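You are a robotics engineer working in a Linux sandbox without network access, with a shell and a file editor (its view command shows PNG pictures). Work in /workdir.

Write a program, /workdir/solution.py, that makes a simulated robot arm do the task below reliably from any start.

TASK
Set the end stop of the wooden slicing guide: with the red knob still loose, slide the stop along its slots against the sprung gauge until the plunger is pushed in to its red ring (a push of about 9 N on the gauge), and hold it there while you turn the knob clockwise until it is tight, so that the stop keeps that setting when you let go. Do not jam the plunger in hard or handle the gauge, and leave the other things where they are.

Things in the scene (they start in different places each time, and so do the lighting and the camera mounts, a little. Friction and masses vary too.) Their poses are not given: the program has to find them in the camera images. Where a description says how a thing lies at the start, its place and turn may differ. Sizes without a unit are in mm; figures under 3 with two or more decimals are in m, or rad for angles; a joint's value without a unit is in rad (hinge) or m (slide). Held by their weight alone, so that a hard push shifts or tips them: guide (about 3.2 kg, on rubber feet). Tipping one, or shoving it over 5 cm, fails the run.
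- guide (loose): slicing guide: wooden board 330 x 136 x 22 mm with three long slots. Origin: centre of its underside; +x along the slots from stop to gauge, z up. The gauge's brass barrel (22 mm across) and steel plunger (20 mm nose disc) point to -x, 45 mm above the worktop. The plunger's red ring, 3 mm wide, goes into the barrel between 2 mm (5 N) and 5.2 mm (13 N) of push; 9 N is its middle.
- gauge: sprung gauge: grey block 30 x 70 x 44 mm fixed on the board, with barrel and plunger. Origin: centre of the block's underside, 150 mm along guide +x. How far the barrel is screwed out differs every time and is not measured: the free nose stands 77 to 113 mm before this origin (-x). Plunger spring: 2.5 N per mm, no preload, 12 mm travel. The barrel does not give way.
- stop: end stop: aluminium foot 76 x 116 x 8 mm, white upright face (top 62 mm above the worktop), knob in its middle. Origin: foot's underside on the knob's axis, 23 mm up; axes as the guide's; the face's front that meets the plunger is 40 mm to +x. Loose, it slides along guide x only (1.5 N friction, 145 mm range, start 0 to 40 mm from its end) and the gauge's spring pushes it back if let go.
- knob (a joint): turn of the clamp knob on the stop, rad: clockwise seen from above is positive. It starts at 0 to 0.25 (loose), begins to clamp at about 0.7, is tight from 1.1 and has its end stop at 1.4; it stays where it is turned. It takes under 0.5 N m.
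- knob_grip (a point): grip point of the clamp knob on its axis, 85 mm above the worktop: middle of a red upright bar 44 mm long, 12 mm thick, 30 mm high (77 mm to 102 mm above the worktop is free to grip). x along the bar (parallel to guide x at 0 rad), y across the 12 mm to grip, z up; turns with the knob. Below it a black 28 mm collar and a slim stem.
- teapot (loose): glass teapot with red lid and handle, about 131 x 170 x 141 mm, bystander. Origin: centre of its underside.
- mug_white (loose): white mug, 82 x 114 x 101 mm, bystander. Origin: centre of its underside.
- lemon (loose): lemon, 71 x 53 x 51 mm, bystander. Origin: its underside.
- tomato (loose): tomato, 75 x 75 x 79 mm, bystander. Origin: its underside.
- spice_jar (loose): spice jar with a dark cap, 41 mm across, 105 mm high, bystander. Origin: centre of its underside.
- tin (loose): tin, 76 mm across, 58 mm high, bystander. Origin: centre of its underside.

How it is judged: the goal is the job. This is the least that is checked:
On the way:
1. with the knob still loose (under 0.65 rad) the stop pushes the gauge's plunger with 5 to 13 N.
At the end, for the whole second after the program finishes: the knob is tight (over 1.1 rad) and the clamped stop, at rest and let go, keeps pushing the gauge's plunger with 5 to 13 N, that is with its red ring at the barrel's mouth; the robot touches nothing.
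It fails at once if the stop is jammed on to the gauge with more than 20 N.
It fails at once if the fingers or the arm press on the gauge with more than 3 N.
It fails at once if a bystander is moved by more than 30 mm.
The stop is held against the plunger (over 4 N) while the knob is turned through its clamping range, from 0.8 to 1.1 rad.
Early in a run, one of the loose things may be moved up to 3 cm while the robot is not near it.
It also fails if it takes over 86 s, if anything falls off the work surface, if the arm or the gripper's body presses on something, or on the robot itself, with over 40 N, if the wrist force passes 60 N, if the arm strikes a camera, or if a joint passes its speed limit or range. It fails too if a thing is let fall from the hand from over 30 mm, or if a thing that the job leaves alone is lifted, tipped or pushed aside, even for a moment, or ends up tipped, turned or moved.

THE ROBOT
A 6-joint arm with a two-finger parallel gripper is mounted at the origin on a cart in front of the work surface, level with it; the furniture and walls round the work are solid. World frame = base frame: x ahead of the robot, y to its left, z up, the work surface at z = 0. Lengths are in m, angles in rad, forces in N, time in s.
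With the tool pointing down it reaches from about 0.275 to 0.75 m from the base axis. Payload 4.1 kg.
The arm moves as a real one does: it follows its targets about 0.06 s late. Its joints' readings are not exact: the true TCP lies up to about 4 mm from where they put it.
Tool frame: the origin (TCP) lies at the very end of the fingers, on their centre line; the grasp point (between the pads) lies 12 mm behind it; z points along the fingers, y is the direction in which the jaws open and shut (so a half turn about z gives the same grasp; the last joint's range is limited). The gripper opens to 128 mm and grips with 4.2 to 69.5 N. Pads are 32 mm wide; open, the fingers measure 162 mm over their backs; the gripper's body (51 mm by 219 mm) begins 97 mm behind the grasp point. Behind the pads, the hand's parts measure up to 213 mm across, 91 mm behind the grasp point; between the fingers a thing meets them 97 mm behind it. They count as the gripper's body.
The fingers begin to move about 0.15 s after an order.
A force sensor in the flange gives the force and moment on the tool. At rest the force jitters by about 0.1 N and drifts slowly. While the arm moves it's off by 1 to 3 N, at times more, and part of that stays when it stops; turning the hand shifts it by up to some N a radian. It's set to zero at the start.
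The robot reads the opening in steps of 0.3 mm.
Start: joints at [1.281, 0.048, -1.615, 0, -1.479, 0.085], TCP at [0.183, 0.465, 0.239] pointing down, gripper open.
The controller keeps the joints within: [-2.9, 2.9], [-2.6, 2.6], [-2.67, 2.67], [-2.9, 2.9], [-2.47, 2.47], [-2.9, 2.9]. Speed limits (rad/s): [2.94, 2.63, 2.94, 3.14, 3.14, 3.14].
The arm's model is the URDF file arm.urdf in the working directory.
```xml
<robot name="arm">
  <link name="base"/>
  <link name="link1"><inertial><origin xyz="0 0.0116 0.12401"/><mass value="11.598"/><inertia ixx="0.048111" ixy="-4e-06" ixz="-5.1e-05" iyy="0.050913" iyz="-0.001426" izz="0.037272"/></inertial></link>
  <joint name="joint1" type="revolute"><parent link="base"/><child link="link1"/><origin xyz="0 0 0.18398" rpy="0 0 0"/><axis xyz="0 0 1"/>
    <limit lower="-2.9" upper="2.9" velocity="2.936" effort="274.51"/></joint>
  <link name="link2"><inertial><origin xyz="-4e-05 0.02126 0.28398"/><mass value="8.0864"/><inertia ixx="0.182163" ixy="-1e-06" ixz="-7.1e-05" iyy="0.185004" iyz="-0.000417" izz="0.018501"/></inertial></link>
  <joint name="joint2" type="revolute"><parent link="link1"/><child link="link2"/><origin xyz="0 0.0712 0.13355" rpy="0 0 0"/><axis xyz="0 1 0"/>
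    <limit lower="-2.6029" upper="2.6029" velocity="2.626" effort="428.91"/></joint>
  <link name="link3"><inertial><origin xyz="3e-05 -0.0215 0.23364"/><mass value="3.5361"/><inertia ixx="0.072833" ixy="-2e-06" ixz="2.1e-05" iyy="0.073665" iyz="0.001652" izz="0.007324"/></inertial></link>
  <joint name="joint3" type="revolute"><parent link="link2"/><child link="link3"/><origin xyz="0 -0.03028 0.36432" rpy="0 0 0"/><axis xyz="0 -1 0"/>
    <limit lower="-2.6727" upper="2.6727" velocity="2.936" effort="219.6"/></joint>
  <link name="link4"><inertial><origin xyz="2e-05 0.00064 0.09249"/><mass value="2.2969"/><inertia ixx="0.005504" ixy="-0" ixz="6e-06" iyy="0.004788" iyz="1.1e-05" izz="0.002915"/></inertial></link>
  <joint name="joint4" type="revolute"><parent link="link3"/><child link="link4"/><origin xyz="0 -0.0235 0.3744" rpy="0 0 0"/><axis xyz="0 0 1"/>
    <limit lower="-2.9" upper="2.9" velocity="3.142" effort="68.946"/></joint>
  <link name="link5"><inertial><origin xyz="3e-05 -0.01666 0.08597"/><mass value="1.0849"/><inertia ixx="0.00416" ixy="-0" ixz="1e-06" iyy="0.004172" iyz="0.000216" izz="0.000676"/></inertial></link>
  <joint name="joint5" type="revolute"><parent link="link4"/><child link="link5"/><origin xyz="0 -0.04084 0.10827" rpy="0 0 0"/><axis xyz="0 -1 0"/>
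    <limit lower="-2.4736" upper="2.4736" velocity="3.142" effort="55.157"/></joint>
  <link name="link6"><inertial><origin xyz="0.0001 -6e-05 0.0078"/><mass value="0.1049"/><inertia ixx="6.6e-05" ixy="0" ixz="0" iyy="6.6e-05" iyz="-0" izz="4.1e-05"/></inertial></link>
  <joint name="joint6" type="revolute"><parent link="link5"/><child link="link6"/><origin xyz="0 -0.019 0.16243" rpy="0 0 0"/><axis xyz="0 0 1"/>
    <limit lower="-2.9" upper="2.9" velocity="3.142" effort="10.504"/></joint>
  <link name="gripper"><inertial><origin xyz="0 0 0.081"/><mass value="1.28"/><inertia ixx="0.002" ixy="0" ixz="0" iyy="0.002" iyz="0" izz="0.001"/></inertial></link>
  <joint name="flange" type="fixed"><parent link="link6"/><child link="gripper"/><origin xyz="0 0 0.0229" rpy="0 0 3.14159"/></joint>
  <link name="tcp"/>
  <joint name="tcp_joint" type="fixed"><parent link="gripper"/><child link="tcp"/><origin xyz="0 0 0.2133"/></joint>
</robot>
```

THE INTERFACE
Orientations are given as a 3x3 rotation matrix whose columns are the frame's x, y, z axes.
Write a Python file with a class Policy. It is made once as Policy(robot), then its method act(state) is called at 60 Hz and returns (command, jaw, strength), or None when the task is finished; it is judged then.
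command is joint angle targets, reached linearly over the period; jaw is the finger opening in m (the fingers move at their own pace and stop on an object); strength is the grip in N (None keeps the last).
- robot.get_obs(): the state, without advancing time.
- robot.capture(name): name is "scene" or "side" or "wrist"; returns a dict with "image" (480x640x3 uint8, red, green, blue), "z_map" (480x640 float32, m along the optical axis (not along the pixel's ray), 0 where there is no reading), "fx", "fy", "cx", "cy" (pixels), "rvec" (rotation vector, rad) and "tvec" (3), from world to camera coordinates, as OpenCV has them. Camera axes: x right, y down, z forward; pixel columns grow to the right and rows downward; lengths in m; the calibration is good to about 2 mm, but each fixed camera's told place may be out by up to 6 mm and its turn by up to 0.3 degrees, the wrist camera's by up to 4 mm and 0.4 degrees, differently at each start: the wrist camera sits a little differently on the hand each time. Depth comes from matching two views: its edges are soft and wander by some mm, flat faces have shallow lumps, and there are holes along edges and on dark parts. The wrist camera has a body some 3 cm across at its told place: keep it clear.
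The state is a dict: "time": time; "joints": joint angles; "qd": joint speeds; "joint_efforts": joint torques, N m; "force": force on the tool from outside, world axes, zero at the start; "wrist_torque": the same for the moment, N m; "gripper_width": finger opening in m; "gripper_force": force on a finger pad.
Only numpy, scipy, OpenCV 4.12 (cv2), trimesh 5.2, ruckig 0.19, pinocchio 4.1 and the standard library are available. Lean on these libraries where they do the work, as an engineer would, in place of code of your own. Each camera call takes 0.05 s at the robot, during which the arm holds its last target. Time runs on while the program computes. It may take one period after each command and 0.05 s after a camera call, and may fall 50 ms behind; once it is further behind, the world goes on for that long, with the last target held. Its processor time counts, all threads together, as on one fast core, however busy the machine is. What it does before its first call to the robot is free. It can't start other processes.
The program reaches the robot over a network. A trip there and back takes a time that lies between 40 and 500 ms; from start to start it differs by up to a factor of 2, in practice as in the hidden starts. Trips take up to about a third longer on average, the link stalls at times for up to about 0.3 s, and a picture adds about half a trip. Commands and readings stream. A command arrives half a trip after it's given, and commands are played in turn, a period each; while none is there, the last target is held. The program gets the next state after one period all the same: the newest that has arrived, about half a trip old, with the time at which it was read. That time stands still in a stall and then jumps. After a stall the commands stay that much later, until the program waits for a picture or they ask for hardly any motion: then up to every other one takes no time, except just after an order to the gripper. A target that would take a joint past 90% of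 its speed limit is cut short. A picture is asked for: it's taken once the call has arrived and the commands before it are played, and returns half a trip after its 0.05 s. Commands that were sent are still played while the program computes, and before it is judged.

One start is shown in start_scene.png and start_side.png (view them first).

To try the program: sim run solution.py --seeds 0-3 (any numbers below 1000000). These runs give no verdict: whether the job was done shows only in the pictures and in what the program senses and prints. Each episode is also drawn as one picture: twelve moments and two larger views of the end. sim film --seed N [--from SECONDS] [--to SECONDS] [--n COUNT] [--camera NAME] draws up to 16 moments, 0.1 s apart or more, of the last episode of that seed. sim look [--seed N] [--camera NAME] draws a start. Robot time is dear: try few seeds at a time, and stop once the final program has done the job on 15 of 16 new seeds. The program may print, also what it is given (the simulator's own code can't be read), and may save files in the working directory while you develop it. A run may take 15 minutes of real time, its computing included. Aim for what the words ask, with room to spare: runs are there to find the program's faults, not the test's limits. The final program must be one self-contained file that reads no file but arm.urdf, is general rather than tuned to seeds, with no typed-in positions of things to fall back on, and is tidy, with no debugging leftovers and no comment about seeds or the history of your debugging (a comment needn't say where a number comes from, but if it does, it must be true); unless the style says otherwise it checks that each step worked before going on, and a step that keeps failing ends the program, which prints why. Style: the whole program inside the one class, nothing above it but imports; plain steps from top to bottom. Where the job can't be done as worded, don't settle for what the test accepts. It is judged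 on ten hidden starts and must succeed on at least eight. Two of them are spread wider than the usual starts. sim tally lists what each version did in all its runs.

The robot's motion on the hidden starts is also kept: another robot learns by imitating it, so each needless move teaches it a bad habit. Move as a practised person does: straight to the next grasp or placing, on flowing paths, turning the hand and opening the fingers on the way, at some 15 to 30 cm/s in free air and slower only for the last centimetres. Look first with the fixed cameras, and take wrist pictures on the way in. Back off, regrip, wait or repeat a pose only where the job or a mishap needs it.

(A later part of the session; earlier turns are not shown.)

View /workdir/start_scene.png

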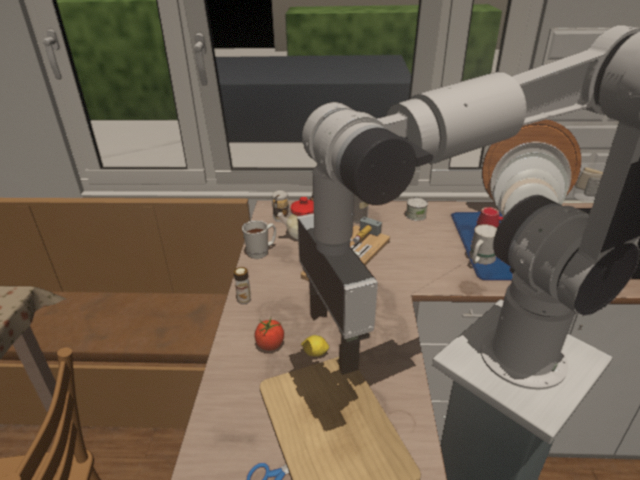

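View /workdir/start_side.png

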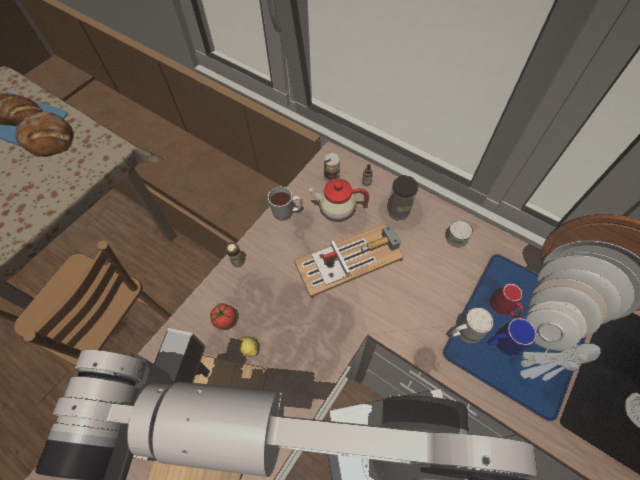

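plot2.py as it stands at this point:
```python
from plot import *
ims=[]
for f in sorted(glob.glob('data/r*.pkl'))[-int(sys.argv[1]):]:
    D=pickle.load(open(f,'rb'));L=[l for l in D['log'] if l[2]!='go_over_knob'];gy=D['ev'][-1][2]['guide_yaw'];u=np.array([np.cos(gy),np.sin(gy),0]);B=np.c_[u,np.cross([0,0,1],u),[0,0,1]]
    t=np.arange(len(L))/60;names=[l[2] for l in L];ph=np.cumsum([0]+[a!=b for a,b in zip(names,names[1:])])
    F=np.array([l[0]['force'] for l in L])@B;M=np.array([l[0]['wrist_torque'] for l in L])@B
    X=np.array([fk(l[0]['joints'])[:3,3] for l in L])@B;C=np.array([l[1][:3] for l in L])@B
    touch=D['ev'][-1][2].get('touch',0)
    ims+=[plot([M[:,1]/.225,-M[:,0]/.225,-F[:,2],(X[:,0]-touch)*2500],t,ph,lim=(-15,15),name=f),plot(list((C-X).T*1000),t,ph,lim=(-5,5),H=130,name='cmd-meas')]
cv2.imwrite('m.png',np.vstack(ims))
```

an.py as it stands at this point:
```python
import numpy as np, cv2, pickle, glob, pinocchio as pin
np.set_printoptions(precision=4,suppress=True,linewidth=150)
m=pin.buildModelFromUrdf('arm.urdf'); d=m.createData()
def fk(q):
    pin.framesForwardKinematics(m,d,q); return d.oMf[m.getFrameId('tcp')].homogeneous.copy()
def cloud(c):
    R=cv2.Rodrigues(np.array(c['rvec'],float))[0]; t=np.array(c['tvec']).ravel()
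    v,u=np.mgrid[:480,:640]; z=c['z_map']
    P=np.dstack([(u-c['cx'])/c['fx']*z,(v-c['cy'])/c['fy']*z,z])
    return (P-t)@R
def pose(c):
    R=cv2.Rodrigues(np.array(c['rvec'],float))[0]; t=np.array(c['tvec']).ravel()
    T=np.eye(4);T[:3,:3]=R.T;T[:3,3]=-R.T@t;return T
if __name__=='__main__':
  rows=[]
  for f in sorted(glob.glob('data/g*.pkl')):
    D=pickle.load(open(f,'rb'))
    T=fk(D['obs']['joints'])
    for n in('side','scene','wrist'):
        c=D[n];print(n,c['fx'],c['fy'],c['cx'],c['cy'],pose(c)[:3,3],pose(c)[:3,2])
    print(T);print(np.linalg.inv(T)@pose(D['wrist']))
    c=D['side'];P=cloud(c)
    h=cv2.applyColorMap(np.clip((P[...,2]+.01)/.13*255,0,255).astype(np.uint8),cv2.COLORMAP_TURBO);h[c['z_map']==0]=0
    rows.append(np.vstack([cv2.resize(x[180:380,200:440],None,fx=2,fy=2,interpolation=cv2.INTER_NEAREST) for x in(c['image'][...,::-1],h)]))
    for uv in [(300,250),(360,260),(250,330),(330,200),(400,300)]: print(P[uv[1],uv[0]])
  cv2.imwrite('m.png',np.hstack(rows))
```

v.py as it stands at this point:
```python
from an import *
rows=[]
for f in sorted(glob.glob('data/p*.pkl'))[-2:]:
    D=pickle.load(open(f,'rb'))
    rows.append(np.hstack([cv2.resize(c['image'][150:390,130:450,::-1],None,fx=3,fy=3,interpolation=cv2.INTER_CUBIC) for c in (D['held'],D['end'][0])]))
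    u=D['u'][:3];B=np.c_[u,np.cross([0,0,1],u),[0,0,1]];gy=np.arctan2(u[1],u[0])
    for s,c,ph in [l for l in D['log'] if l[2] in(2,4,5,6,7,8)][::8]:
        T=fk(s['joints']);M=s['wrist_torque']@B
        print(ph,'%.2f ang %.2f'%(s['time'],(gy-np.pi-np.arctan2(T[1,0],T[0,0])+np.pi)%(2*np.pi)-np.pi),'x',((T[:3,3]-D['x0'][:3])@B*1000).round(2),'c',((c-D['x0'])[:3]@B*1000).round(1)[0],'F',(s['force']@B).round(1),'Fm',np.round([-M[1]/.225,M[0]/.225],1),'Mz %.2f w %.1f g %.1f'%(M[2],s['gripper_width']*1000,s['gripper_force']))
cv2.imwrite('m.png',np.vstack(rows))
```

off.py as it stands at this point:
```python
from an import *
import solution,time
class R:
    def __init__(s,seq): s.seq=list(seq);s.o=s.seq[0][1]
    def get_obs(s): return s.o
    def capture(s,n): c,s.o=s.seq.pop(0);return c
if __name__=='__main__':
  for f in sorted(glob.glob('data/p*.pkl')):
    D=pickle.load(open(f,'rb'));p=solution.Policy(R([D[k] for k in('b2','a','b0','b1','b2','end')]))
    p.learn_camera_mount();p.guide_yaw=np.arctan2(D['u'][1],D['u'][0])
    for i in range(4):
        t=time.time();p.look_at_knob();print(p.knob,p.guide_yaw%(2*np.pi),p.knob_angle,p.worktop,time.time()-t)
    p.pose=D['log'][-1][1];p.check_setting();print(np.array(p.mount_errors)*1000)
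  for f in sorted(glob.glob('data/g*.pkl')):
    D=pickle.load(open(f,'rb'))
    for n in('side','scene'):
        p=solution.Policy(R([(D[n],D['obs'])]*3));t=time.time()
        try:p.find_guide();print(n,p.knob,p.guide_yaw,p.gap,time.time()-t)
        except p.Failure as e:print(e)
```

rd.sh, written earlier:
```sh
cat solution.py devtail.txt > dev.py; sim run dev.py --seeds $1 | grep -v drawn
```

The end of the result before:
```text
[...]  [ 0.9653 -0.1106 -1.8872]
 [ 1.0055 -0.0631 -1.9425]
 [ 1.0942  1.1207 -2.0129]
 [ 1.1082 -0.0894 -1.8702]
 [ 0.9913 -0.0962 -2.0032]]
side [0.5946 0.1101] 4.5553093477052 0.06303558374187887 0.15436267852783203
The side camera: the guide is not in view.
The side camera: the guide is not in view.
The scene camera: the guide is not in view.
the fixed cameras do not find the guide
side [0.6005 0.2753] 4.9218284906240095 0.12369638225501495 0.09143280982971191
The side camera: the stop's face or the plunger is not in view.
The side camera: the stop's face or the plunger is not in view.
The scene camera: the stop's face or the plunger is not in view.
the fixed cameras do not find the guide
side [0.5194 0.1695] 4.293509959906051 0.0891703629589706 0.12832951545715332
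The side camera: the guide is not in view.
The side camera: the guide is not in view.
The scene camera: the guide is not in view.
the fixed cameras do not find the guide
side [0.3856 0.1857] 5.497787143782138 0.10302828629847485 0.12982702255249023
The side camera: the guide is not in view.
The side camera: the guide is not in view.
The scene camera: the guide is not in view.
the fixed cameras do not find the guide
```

```bash
cd /workdir; bash rd.sh 0-3; python plot2.py 4
```

View /workdir/m.png

```text
seed 0: ran (33.39 s, 0.26 s of it while the program computed)
  peaks (forces smoothed over 0.04 s; joint_speed as a share of its limit): {'wrist_N': 16.9, 'joint_speed': 0.35}
  printed:
    Attempt 1: the ring shows a push of 2.5 N.
    Attempt 2: the ring shows a push of 5.2 N.
    Attempt 3: the ring shows a push of 2.5 N.
    Gave up: the stop is not set after 3 attempts.
    data/r1799218228687796707.pkl knob [0.594 0.111] yaw 4.56 moved 7.0 mm -0.033 rad angle 0.15 gap 59.9 err -3.2 fric 2.2
seed 1: ran (11.8 s, 0.08 s of it while the program computed)
  peaks (forces smoothed over 0.04 s; joint_speed as a share of its limit): {'wrist_N': 16.44, 'joint_speed': 0.49}
  printed:
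    Set: the knob stands at 1.24 rad and the ring shows a push of 11.2 N.
    data/r1799218181185628143.pkl knob [0.386 0.187] yaw 5.50 moved 6.3 mm -0.025 rad angle 0.21 gap 99.9 err -1.5 fric 2.1
seed 2: ran (12.22 s, 0.13 s of it while the program computed)
  peaks (forces smoothed over 0.04 s; joint_speed as a share of its limit): {'wrist_N': 10.03, 'joint_speed': 0.35}
  printed:
    Set: the knob stands at 1.27 rad and the ring shows a push of 10.0 N.
    data/r1799218183686498109.pkl knob [0.602 0.276] yaw 4.97 moved 10.8 mm -0.056 rad angle 0.06 gap 123.6 err 3.9 fric 2.0
seed 3: ran (12.04 s, 0.15 s of it while the program computed)
  peaks (forces smoothed over 0.04 s; joint_speed as a share of its limit): {'wrist_N': 9.96, 'joint_speed': 0.35}
  printed:
    Set: the knob stands at 1.27 rad and the ring shows a push of 7.7 N.
    data/r1799218185293308484.pkl knob [0.518 0.17 ] yaw 4.29 moved 18.7 mm 0.013 rad angle 0.22 gap 90.1 err 0.5 fric 2.2
4 run
```

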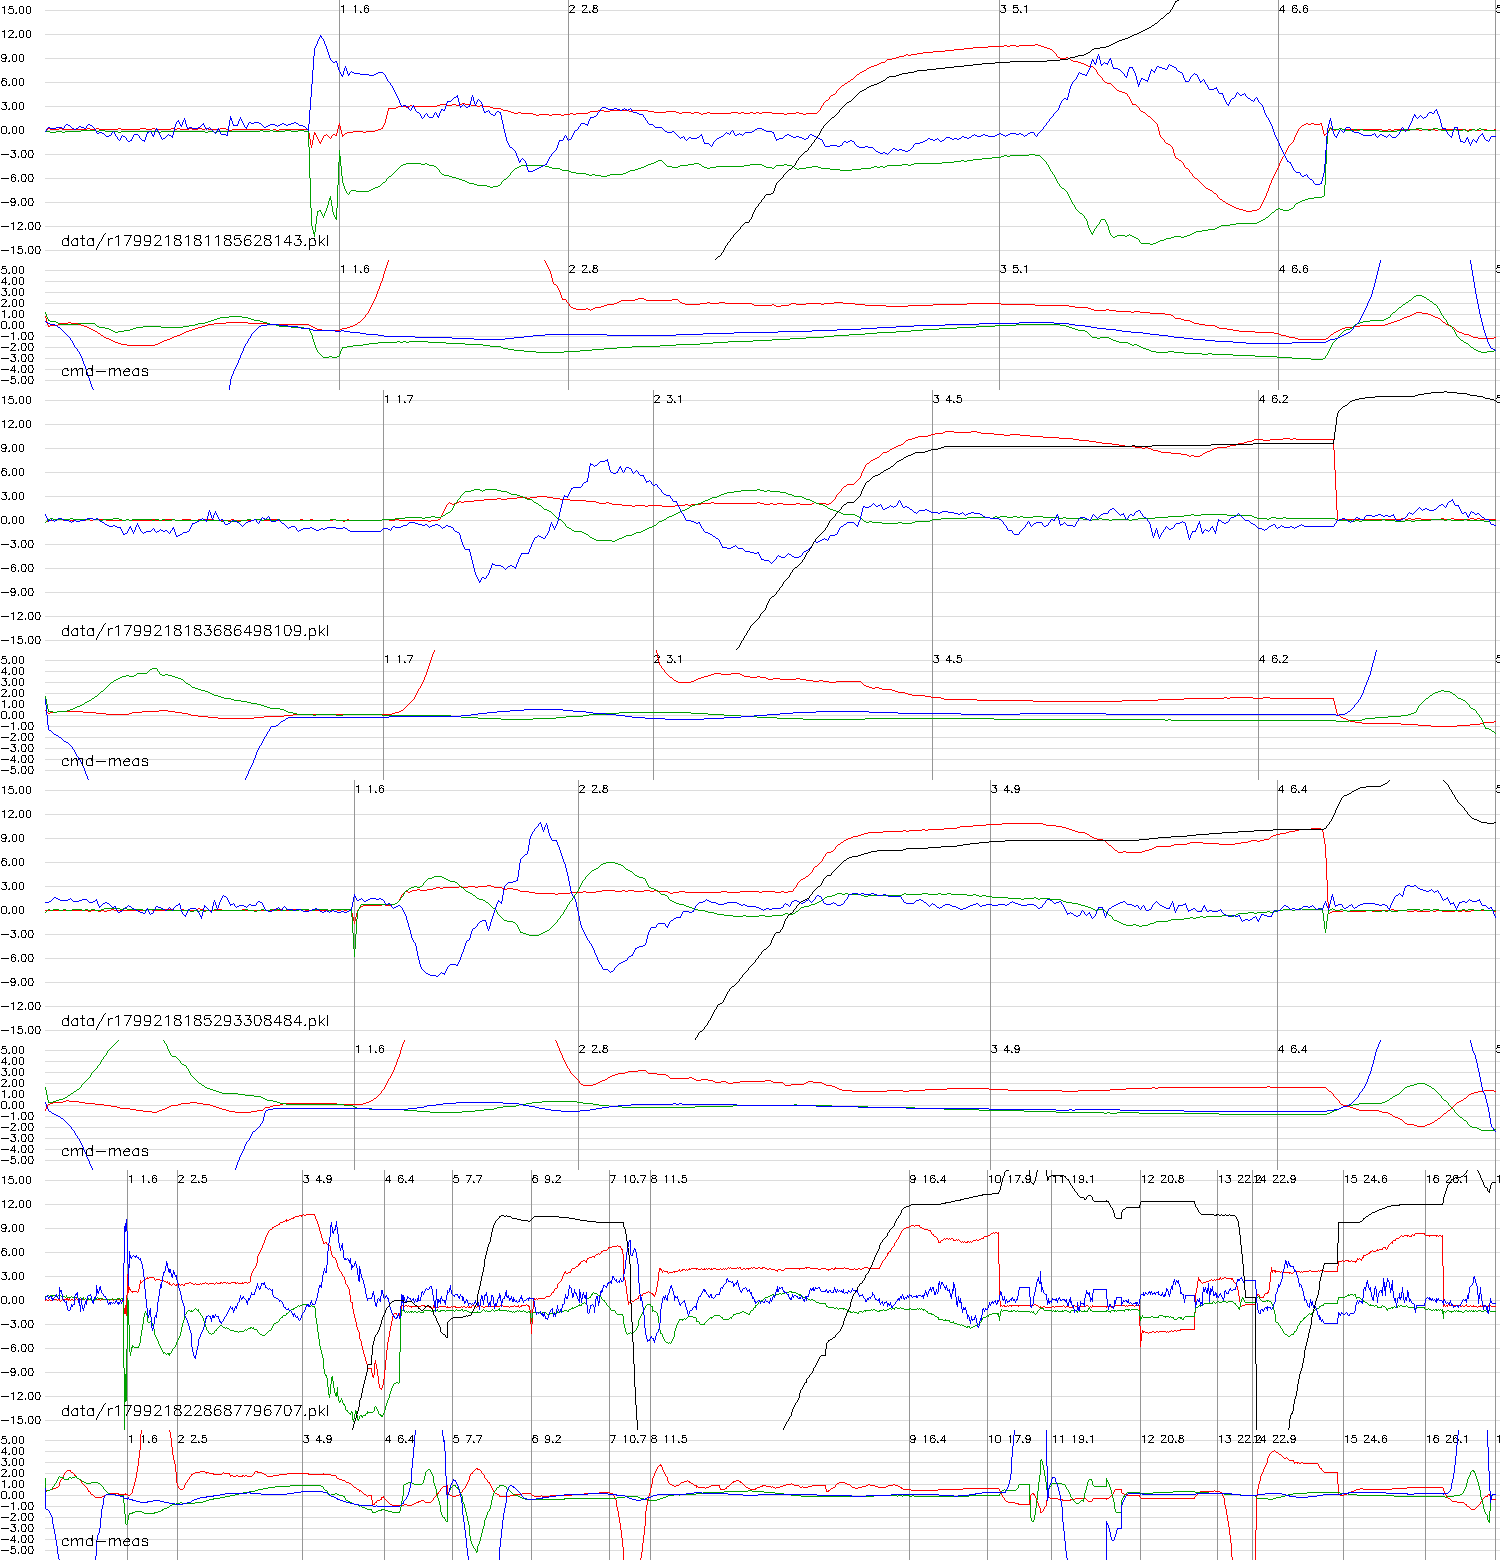

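```bash
cd /workdir; sim film --seed 1 --from 1.2 --to 4.2 --n 16 --camera wrist; cat > v.py <<'E'
from an import *
rows=[]
for f in sorted(glob.glob('data/r*.pkl'))[-4:]:
    D=pickle.load(open(f,'rb'));print(f,[(n,round(o['time'],2)) for n,c,o in D['pics']])
    for e in D['ev']:
        v=e[2];print('  %-18s %.2f'%(e[0],e[1]),v.get('knob'),'yaw %.4f'%v.get('guide_yaw',0),'meas',e[3], 'touch %.4f'%v.get('touch',0),'hold %.1f'%v.get('hold',0))
    print(D['ev'][-1][2]['mount_errors']*1000)
    ps=[c for n,c,o in D['pics'][2:]]
    rows+=[cv2.resize(c['image'][130:370,130:450,::-1],None,fx=1.5,fy=1.5,interpolation=cv2.INTER_CUBIC) for c in ps]
while len(rows)%4: rows.append(rows[0]*0)
cv2.imwrite('m.png',np.vstack([np.hstack(rows[i:i+4]) for i in range(0,len(rows),4)]))
E
python v.py; ls -t pics | head -1
```

View /workdir/m.png

```text
picture: /workdir/pics/part_0_1.png
data/r1799218181185628143.pkl [('wrist', 0.12), ('side', 0.31), ('wrist', 2.49), ('wrist', 10.46)]
  go_over_knob       0.00 [0.3861 0.1872] yaw 5.4978 meas [0.183  0.4652 0.2383 1.196 ] touch 0.0000 hold 0.0
  grip_knob          2.31 [0.3854 0.1934] yaw 5.4726 meas [0.3847 0.187  0.1497 2.3445] touch 0.0000 hold 0.0
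  slide_near_gauge   4.07 [0.3854 0.1934] yaw 5.4726 meas [0.3878 0.195  0.0805 2.1221] touch 0.2257 hold 0.0
  press_plunger      5.30 [0.3854 0.1934] yaw 5.4726 meas [0.4481 0.134  0.0804 2.1211] touch 0.2257 hold 0.0
  tighten_knob       7.62 [0.3854 0.1934] yaw 5.4726 meas [0.4616 0.1207 0.0805 2.1223] touch 0.2273 hold 10.0
  let_go             9.12 [0.3854 0.1934] yaw 5.4726 meas [0.4733 0.119  0.0806 1.0741] touch 0.2273 hold 10.0
  end                10.28 [0.4644 0.1012] yaw 5.4726 meas [0.4731 0.1184 0.1374 1.0611] touch 0.2273 hold 10.0
[[-1.1362 -3.4856 -0.3121]
 [-1.1784 -3.2187 -0.1928]
 [-0.8647 -3.3641 -0.3114]]
data/r1799218183686498109.pkl [('wrist', 0.23), ('side', 0.47), ('wrist', 3.18), ('wrist', 10.85)]
  go_over_knob       0.00 [0.6021 0.2762] yaw 4.9742 meas [0.183  0.4652 0.2383 1.196 ] touch 0.0000 hold 0.0
  grip_knob          2.92 [0.6122 0.28  ] yaw 4.9186 meas [0.6003 0.2762 0.1486 1.8245] touch 0.0000 hold 0.0
  slide_near_gauge   4.88 [0.6122 0.28  ] yaw 4.9186 meas [0.6122 0.28   0.0799 1.7196] touch -0.0251 hold 0.0
  press_plunger      6.26 [0.6122 0.28  ] yaw 4.9186 meas [0.6332 0.177  0.0799 1.7183] touch -0.0251 hold 0.0
  tighten_knob       7.67 [0.6122 0.28  ] yaw 4.9186 meas [0.6368 0.1593 0.0799 1.7202] touch -0.0290 hold 10.0
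  let_go             9.34 [0.6122 0.28  ] yaw 4.9186 meas [0.6369 0.159  0.08   0.5275] touch -0.0290 hold 10.0
  end                10.52 [0.6369 0.1598] yaw 4.9186 meas [0.6385 0.1571 0.1251 0.5066] touch -0.0290 hold 10.0
[[-2.3524  0.0172  1.0463]
 [-2.1864  0.089   1.0174]
 [-2.1543  0.6763  0.9049]]
data/r1799218185293308484.pkl [('wrist', 0.14), ('side', 0.33), ('wrist', 2.92), ('wrist', 10.69)]
  go_over_knob       0.00 [0.5184 0.1699] yaw 4.2935 meas [0.183  0.4652 0.2383 1.196 ] touch 0.0000 hold 0.0
  grip_knob          2.73 [0.5367 0.1662] yaw 4.3069 meas [0.5168 0.17   0.1497 1.1493] touch 0.0000 hold 0.0
  slide_near_gauge   4.53 [0.5367 0.1662] yaw 4.3069 meas [0.5369 0.1661 0.0809 0.9455] touch -0.2744 hold 0.0
  press_plunger      5.71 [0.5367 0.1662] yaw 4.3069 meas [0.5062 0.0963 0.0809 0.9446] touch -0.2744 hold 0.0
  tighten_knob       7.87 [0.5367 0.1662] yaw 4.3069 meas [0.4993 0.0811 0.0809 0.946 ] touch -0.2749 hold 10.1
  let_go             9.36 [0.5367 0.1662] yaw 4.3069 meas [ 0.4995  0.0804  0.081  -0.092 ] touch -0.2749 hold 10.1
  end                10.50 [0.499  0.0813] yaw 4.3069 meas [ 0.5006  0.0795  0.1374 -0.1049] touch -0.2749 hold 10.1
[[ 0.7871 -0.3062 -1.8412]
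 [ 0.8847 -0.7057 -1.907 ]
 [ 1.0843 -0.2482 -1.9583]]
data/r1799218228687796707.pkl [('wrist', 0.12), ('side', 0.27), ('wrist', 3.23), ('wrist', 11.15), ('wrist', 11.4), ('wrist', 22.98), ('wrist', 23.25), ('wrist', 31.77)]
  go_over_knob       0.00 [0.5939 0.1109] yaw 4.5553 meas [0.183  0.4652 0.2383 1.196 ] touch 0.0000 hold 0.0
  grip_knob          3.04 [0.5996 0.107 ] yaw 4.5218 meas [0.5924 0.1113 0.1494 1.4101] touch 0.0000 hold 0.0
  slide_near_gauge   4.89 [0.5996 0.107 ] yaw 4.5218 meas [0.6022 0.1066 0.0806 1.2286] touch -0.1588 hold 0.0
  press_plunger      5.84 [0.5996 0.107 ] yaw 4.5218 meas [0.5928 0.0602 0.0805 1.2265] touch -0.1588 hold 0.0
  tighten_knob       8.21 [0.5996 0.107 ] yaw 4.5218 meas [0.5895 0.0414 0.0805 1.2285] touch -0.1556 hold 10.1
  let_go             9.76 [0.5996 0.107 ] yaw 4.5218 meas [0.5946 0.0318 0.0807 0.1311] touch -0.1556 hold 10.1
  grip_knob          11.25 [0.5795 0.0295] yaw 4.5456 meas [0.5925 0.0323 0.1338 0.1102] touch -0.1556 hold 10.1
  loosen_if_clamped  12.89 [0.5795 0.0295] yaw 4.5456 meas [0.5799 0.0295 0.0806 0.1191] touch -0.1371 hold 10.1
  slide_near_gauge   14.38 [0.5795 0.0295] yaw 4.5456 meas [0.5796 0.0297 0.0805 1.1456] touch -0.1371 hold 10.1
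  press_plunger      15.14 [0.5795 0.0295] yaw 4.5456 meas [0.5839 0.053  0.0804 1.1562] touch -0.1371 hold 10.1
  tighten_knob       20.07 [0.5795 0.0295] yaw 4.5456 meas [0.5795 0.0288 0.0805 1.1542] touch -0.1280 hold 9.8
  let_go             21.53 [0.5795 0.0295] yaw 4.5456 meas [0.5797 0.0282 0.0805 0.1432] touch -0.1280 hold 9.8
  grip_knob          23.07 [0.5793 0.029 ] yaw 4.5449 meas [0.5787 0.0275 0.1338 0.1339] touch -0.1280 hold 9.8
  loosen_if_clamped  24.93 [0.5793 0.029 ] yaw 4.5449 meas [0.5792 0.0287 0.08   0.1309] touch -0.1289 hold 9.8
  slide_near_gauge   26.40 [0.5793 0.029 ] yaw 4.5449 meas [0.5794 0.0293 0.0799 1.0802] touch -0.1289 hold 9.8
  press_plunger      26.92 [0.5793 0.029 ] yaw 4.5449 meas [0.5801 0.0334 0.0799 1.1525] touch -0.1289 hold 9.8
  tighten_knob       28.78 [0.5793 0.029 ] yaw 4.5449 meas [0.5795 0.0297 0.0799 1.1533] touch -0.1298 hold 9.8
  let_go             30.33 [0.5793 0.029 ] yaw 4.5449 meas [0.5793 0.0288 0.08   0.1395] touch -0.1298 hold 9.8
  end                31.82 [0.5794 0.0296] yaw 4.5449 meas [0.5789 0.0278 0.1349 0.1327] touch -0.1298 hold 9.8
[[-1.5892  0.6214 -1.0052]
 [-1.6386  0.4589 -0.9047]
 [-1.5018  0.6263 -1.1049]
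 [-1.4711  0.7847 -1.1374]
 [-1.4484  0.798  -1.1194]
 [-1.3367  0.706  -1.1575]
 [-1.4548  0.6617 -1.0766]]
part_0_1.png
```

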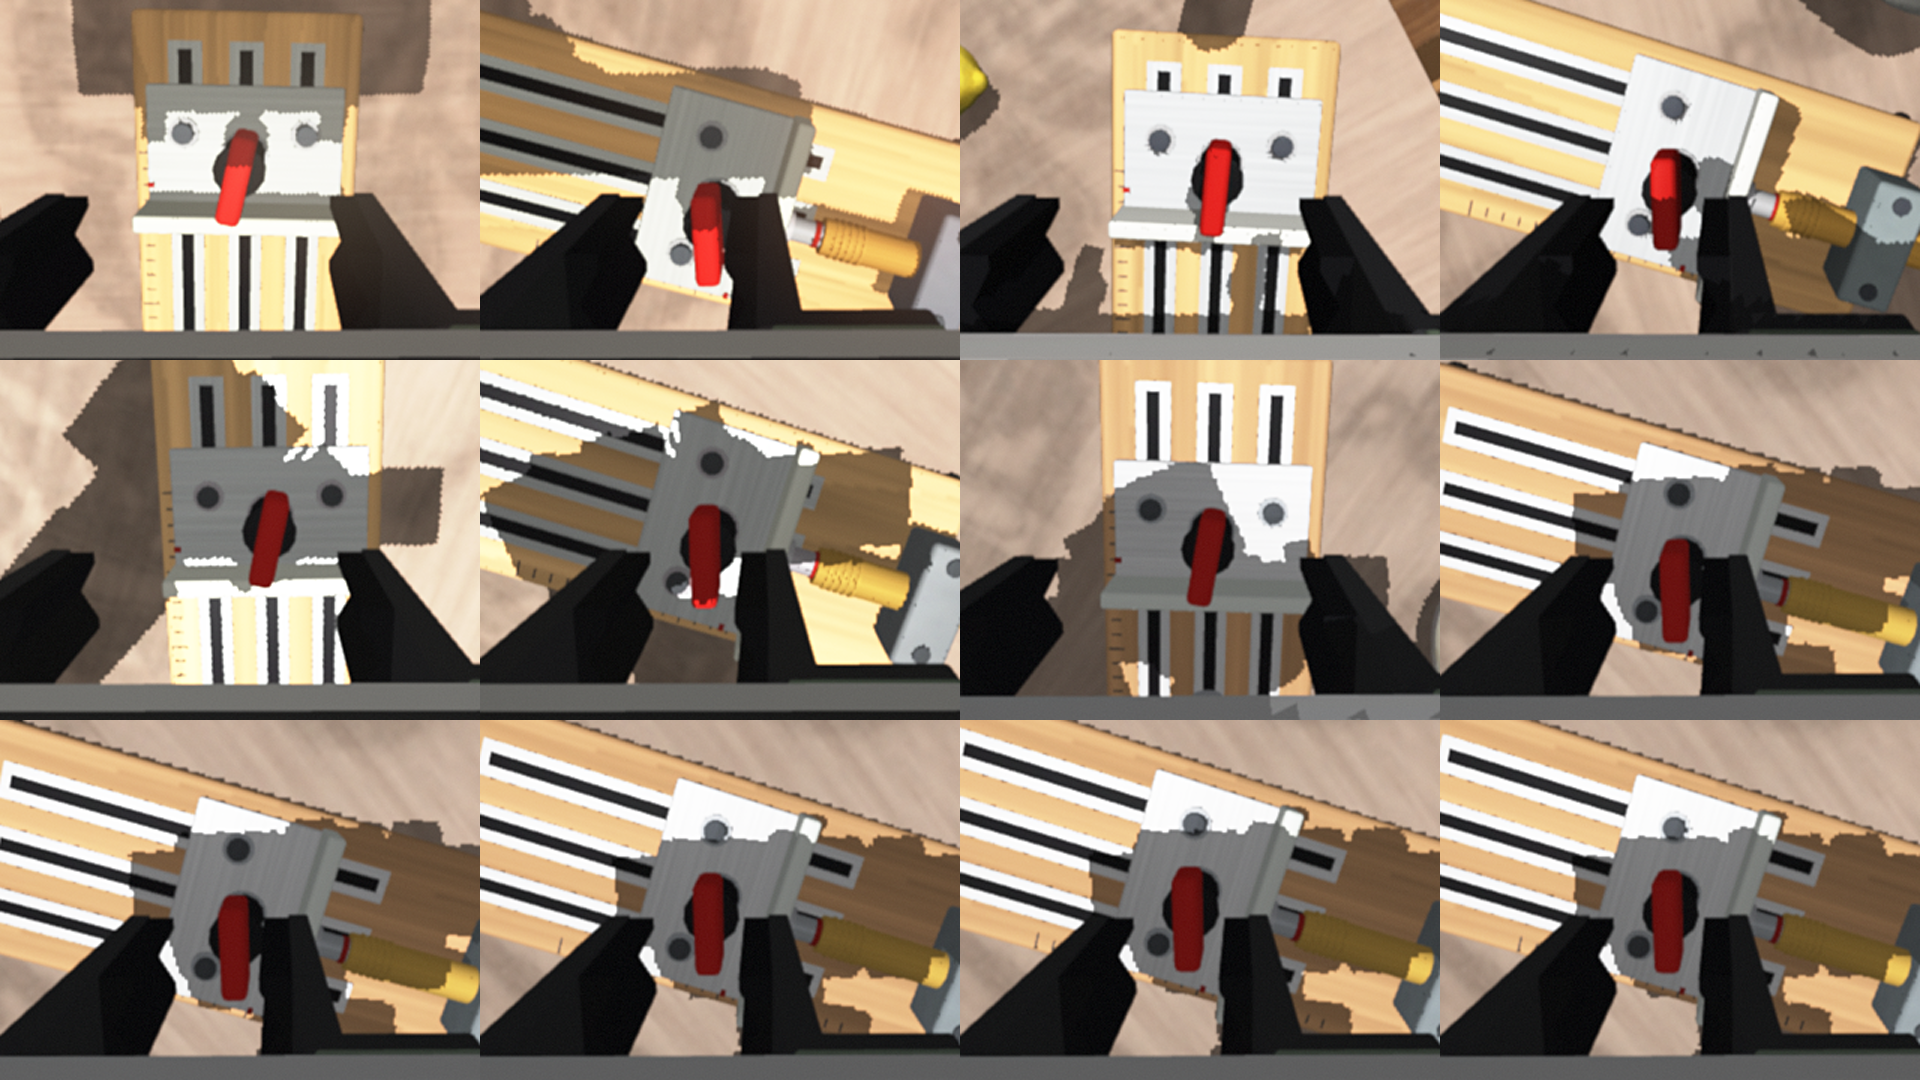

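View /workdir/pics/part_0_1.png

```bash
cd /workdir; sim film --seed 1 --from 1.5 --to 4.5 --n 16 --camera side;  sim film --seed 0 --from 2.2 --to 5.2 --n 16 --camera wrist; sim film --seed 3 --from 0.2 --to 3.2 --n 16 --camera side
```

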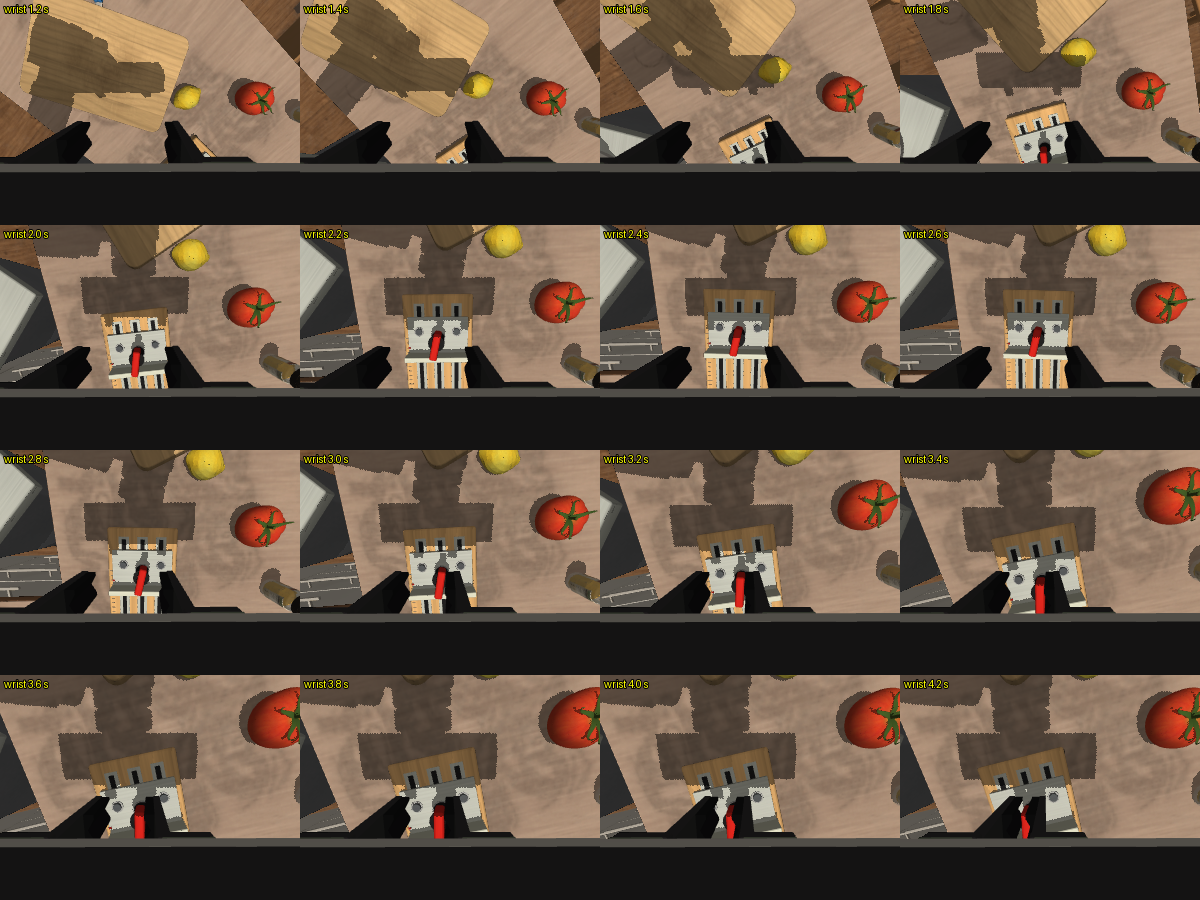

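```text
picture: /workdir/pics/part_1_1.png
picture: /workdir/pics/part_2_0.png
picture: /workdir/pics/part_3_3.png
```

View /workdir/pics/part_2_0.png

View /workdir/pics/part_3_3.png

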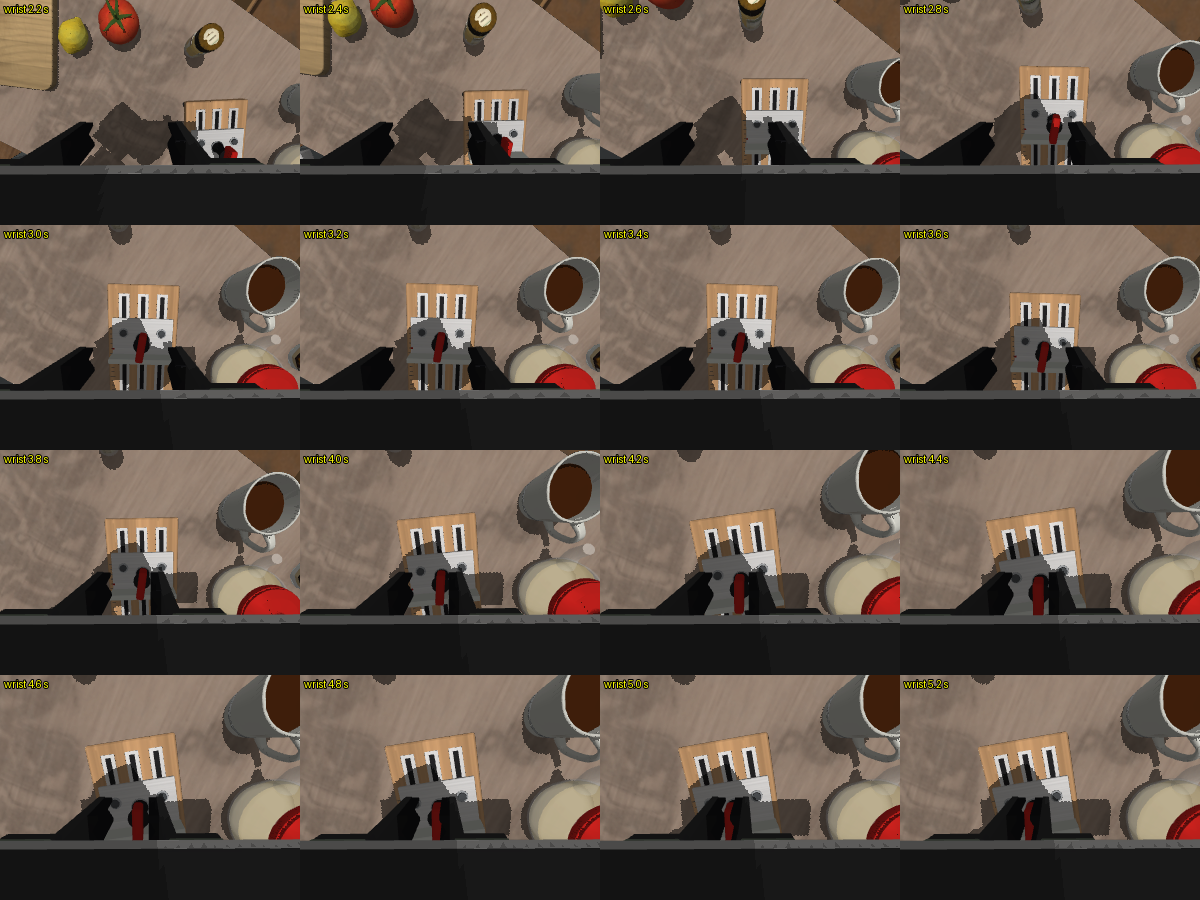

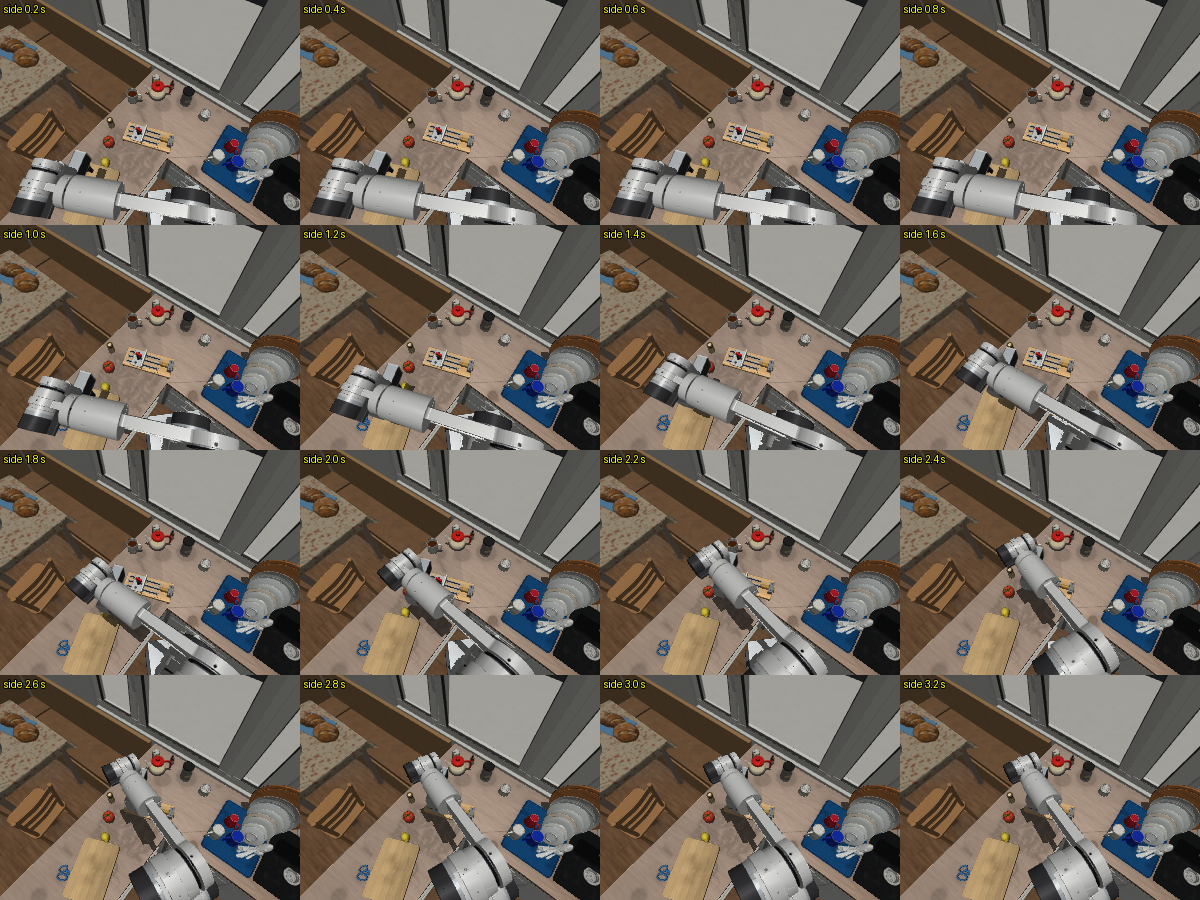

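```bash
cd /workdir; cat > ring.py <<'E'
from off import *
import sys
def strips(files):
  for f in files:
    D=pickle.load(open(f,'rb'));W=[(c,o) for n,c,o in D['pics'] if n=='wrist']
    for c,o in W[1:]:
        if not 0.025<o['gripper_width']<.04: continue
        p=solution.Policy(R([W[0],(c,o)]));p.learn_camera_mount();p.guide_yaw=float(D['ev'][-1][2]['guide_yaw']);p.pose=fk(o['joints'])[:3,3]
        v=p.wrist_view();near=np.linalg.norm(v['points'][...,:2]-p.pose[:2],axis=2)<.035
        p.knob,_=p.fit_bar(v,near&p.red_at_knob_height(v))
        yield f,p,v
if __name__=='__main__':
  ims=[]
  for f,p,v in strips(sorted(glob.glob('data/r*.pkl'))[-int(sys.argv[1]):]):
    x,y=np.meshgrid(np.arange(.040,.080,.0001),np.arange(-.008,.008,.0001));cos,sin=p.ahead()
    S=np.dstack([p.knob[0]+cos*x-sin*y,p.knob[1]+sin*x+cos*y,np.full(x.shape,.052)])
    u,vv,w=np.moveaxis((S-v['eye'])@v['turn'],-1,0)
    C=cv2.remap(np.float32(v['image']),np.float32(v['fx']*u/w+v['cx']),np.float32(v['fy']*vv/w+v['cy']),1)
    im=np.full((290,400,3),255,np.uint8);im[:160]=C[...,::-1]
    for k,col in enumerate([(0,0,255),(0,160,0),(255,0,0)]):
        cv2.polylines(im,[np.c_[np.arange(400),289-C[60:100,:,k].mean(0)/2].astype(np.int32)],False,col)
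    for g in range(0,400,50):cv2.line(im,(g,150),(g,165),(0,0,0))
    try:t='%.1f N'%(2500*(.0052-p.ring_showing(v)))
    except Exception as e:t=str(e)
    cv2.putText(im,f[-9:-4]+' '+t,(5,15),0,.5,(0,255,0));ims.append(im)
  while len(ims)%4:ims.append(ims[0]*0)
  cv2.imwrite('m.png',np.vstack([np.hstack(ims[i:i+4]) for i in range(0,len(ims),4)]))
E
python ring.py 4
```

View /workdir/m.png

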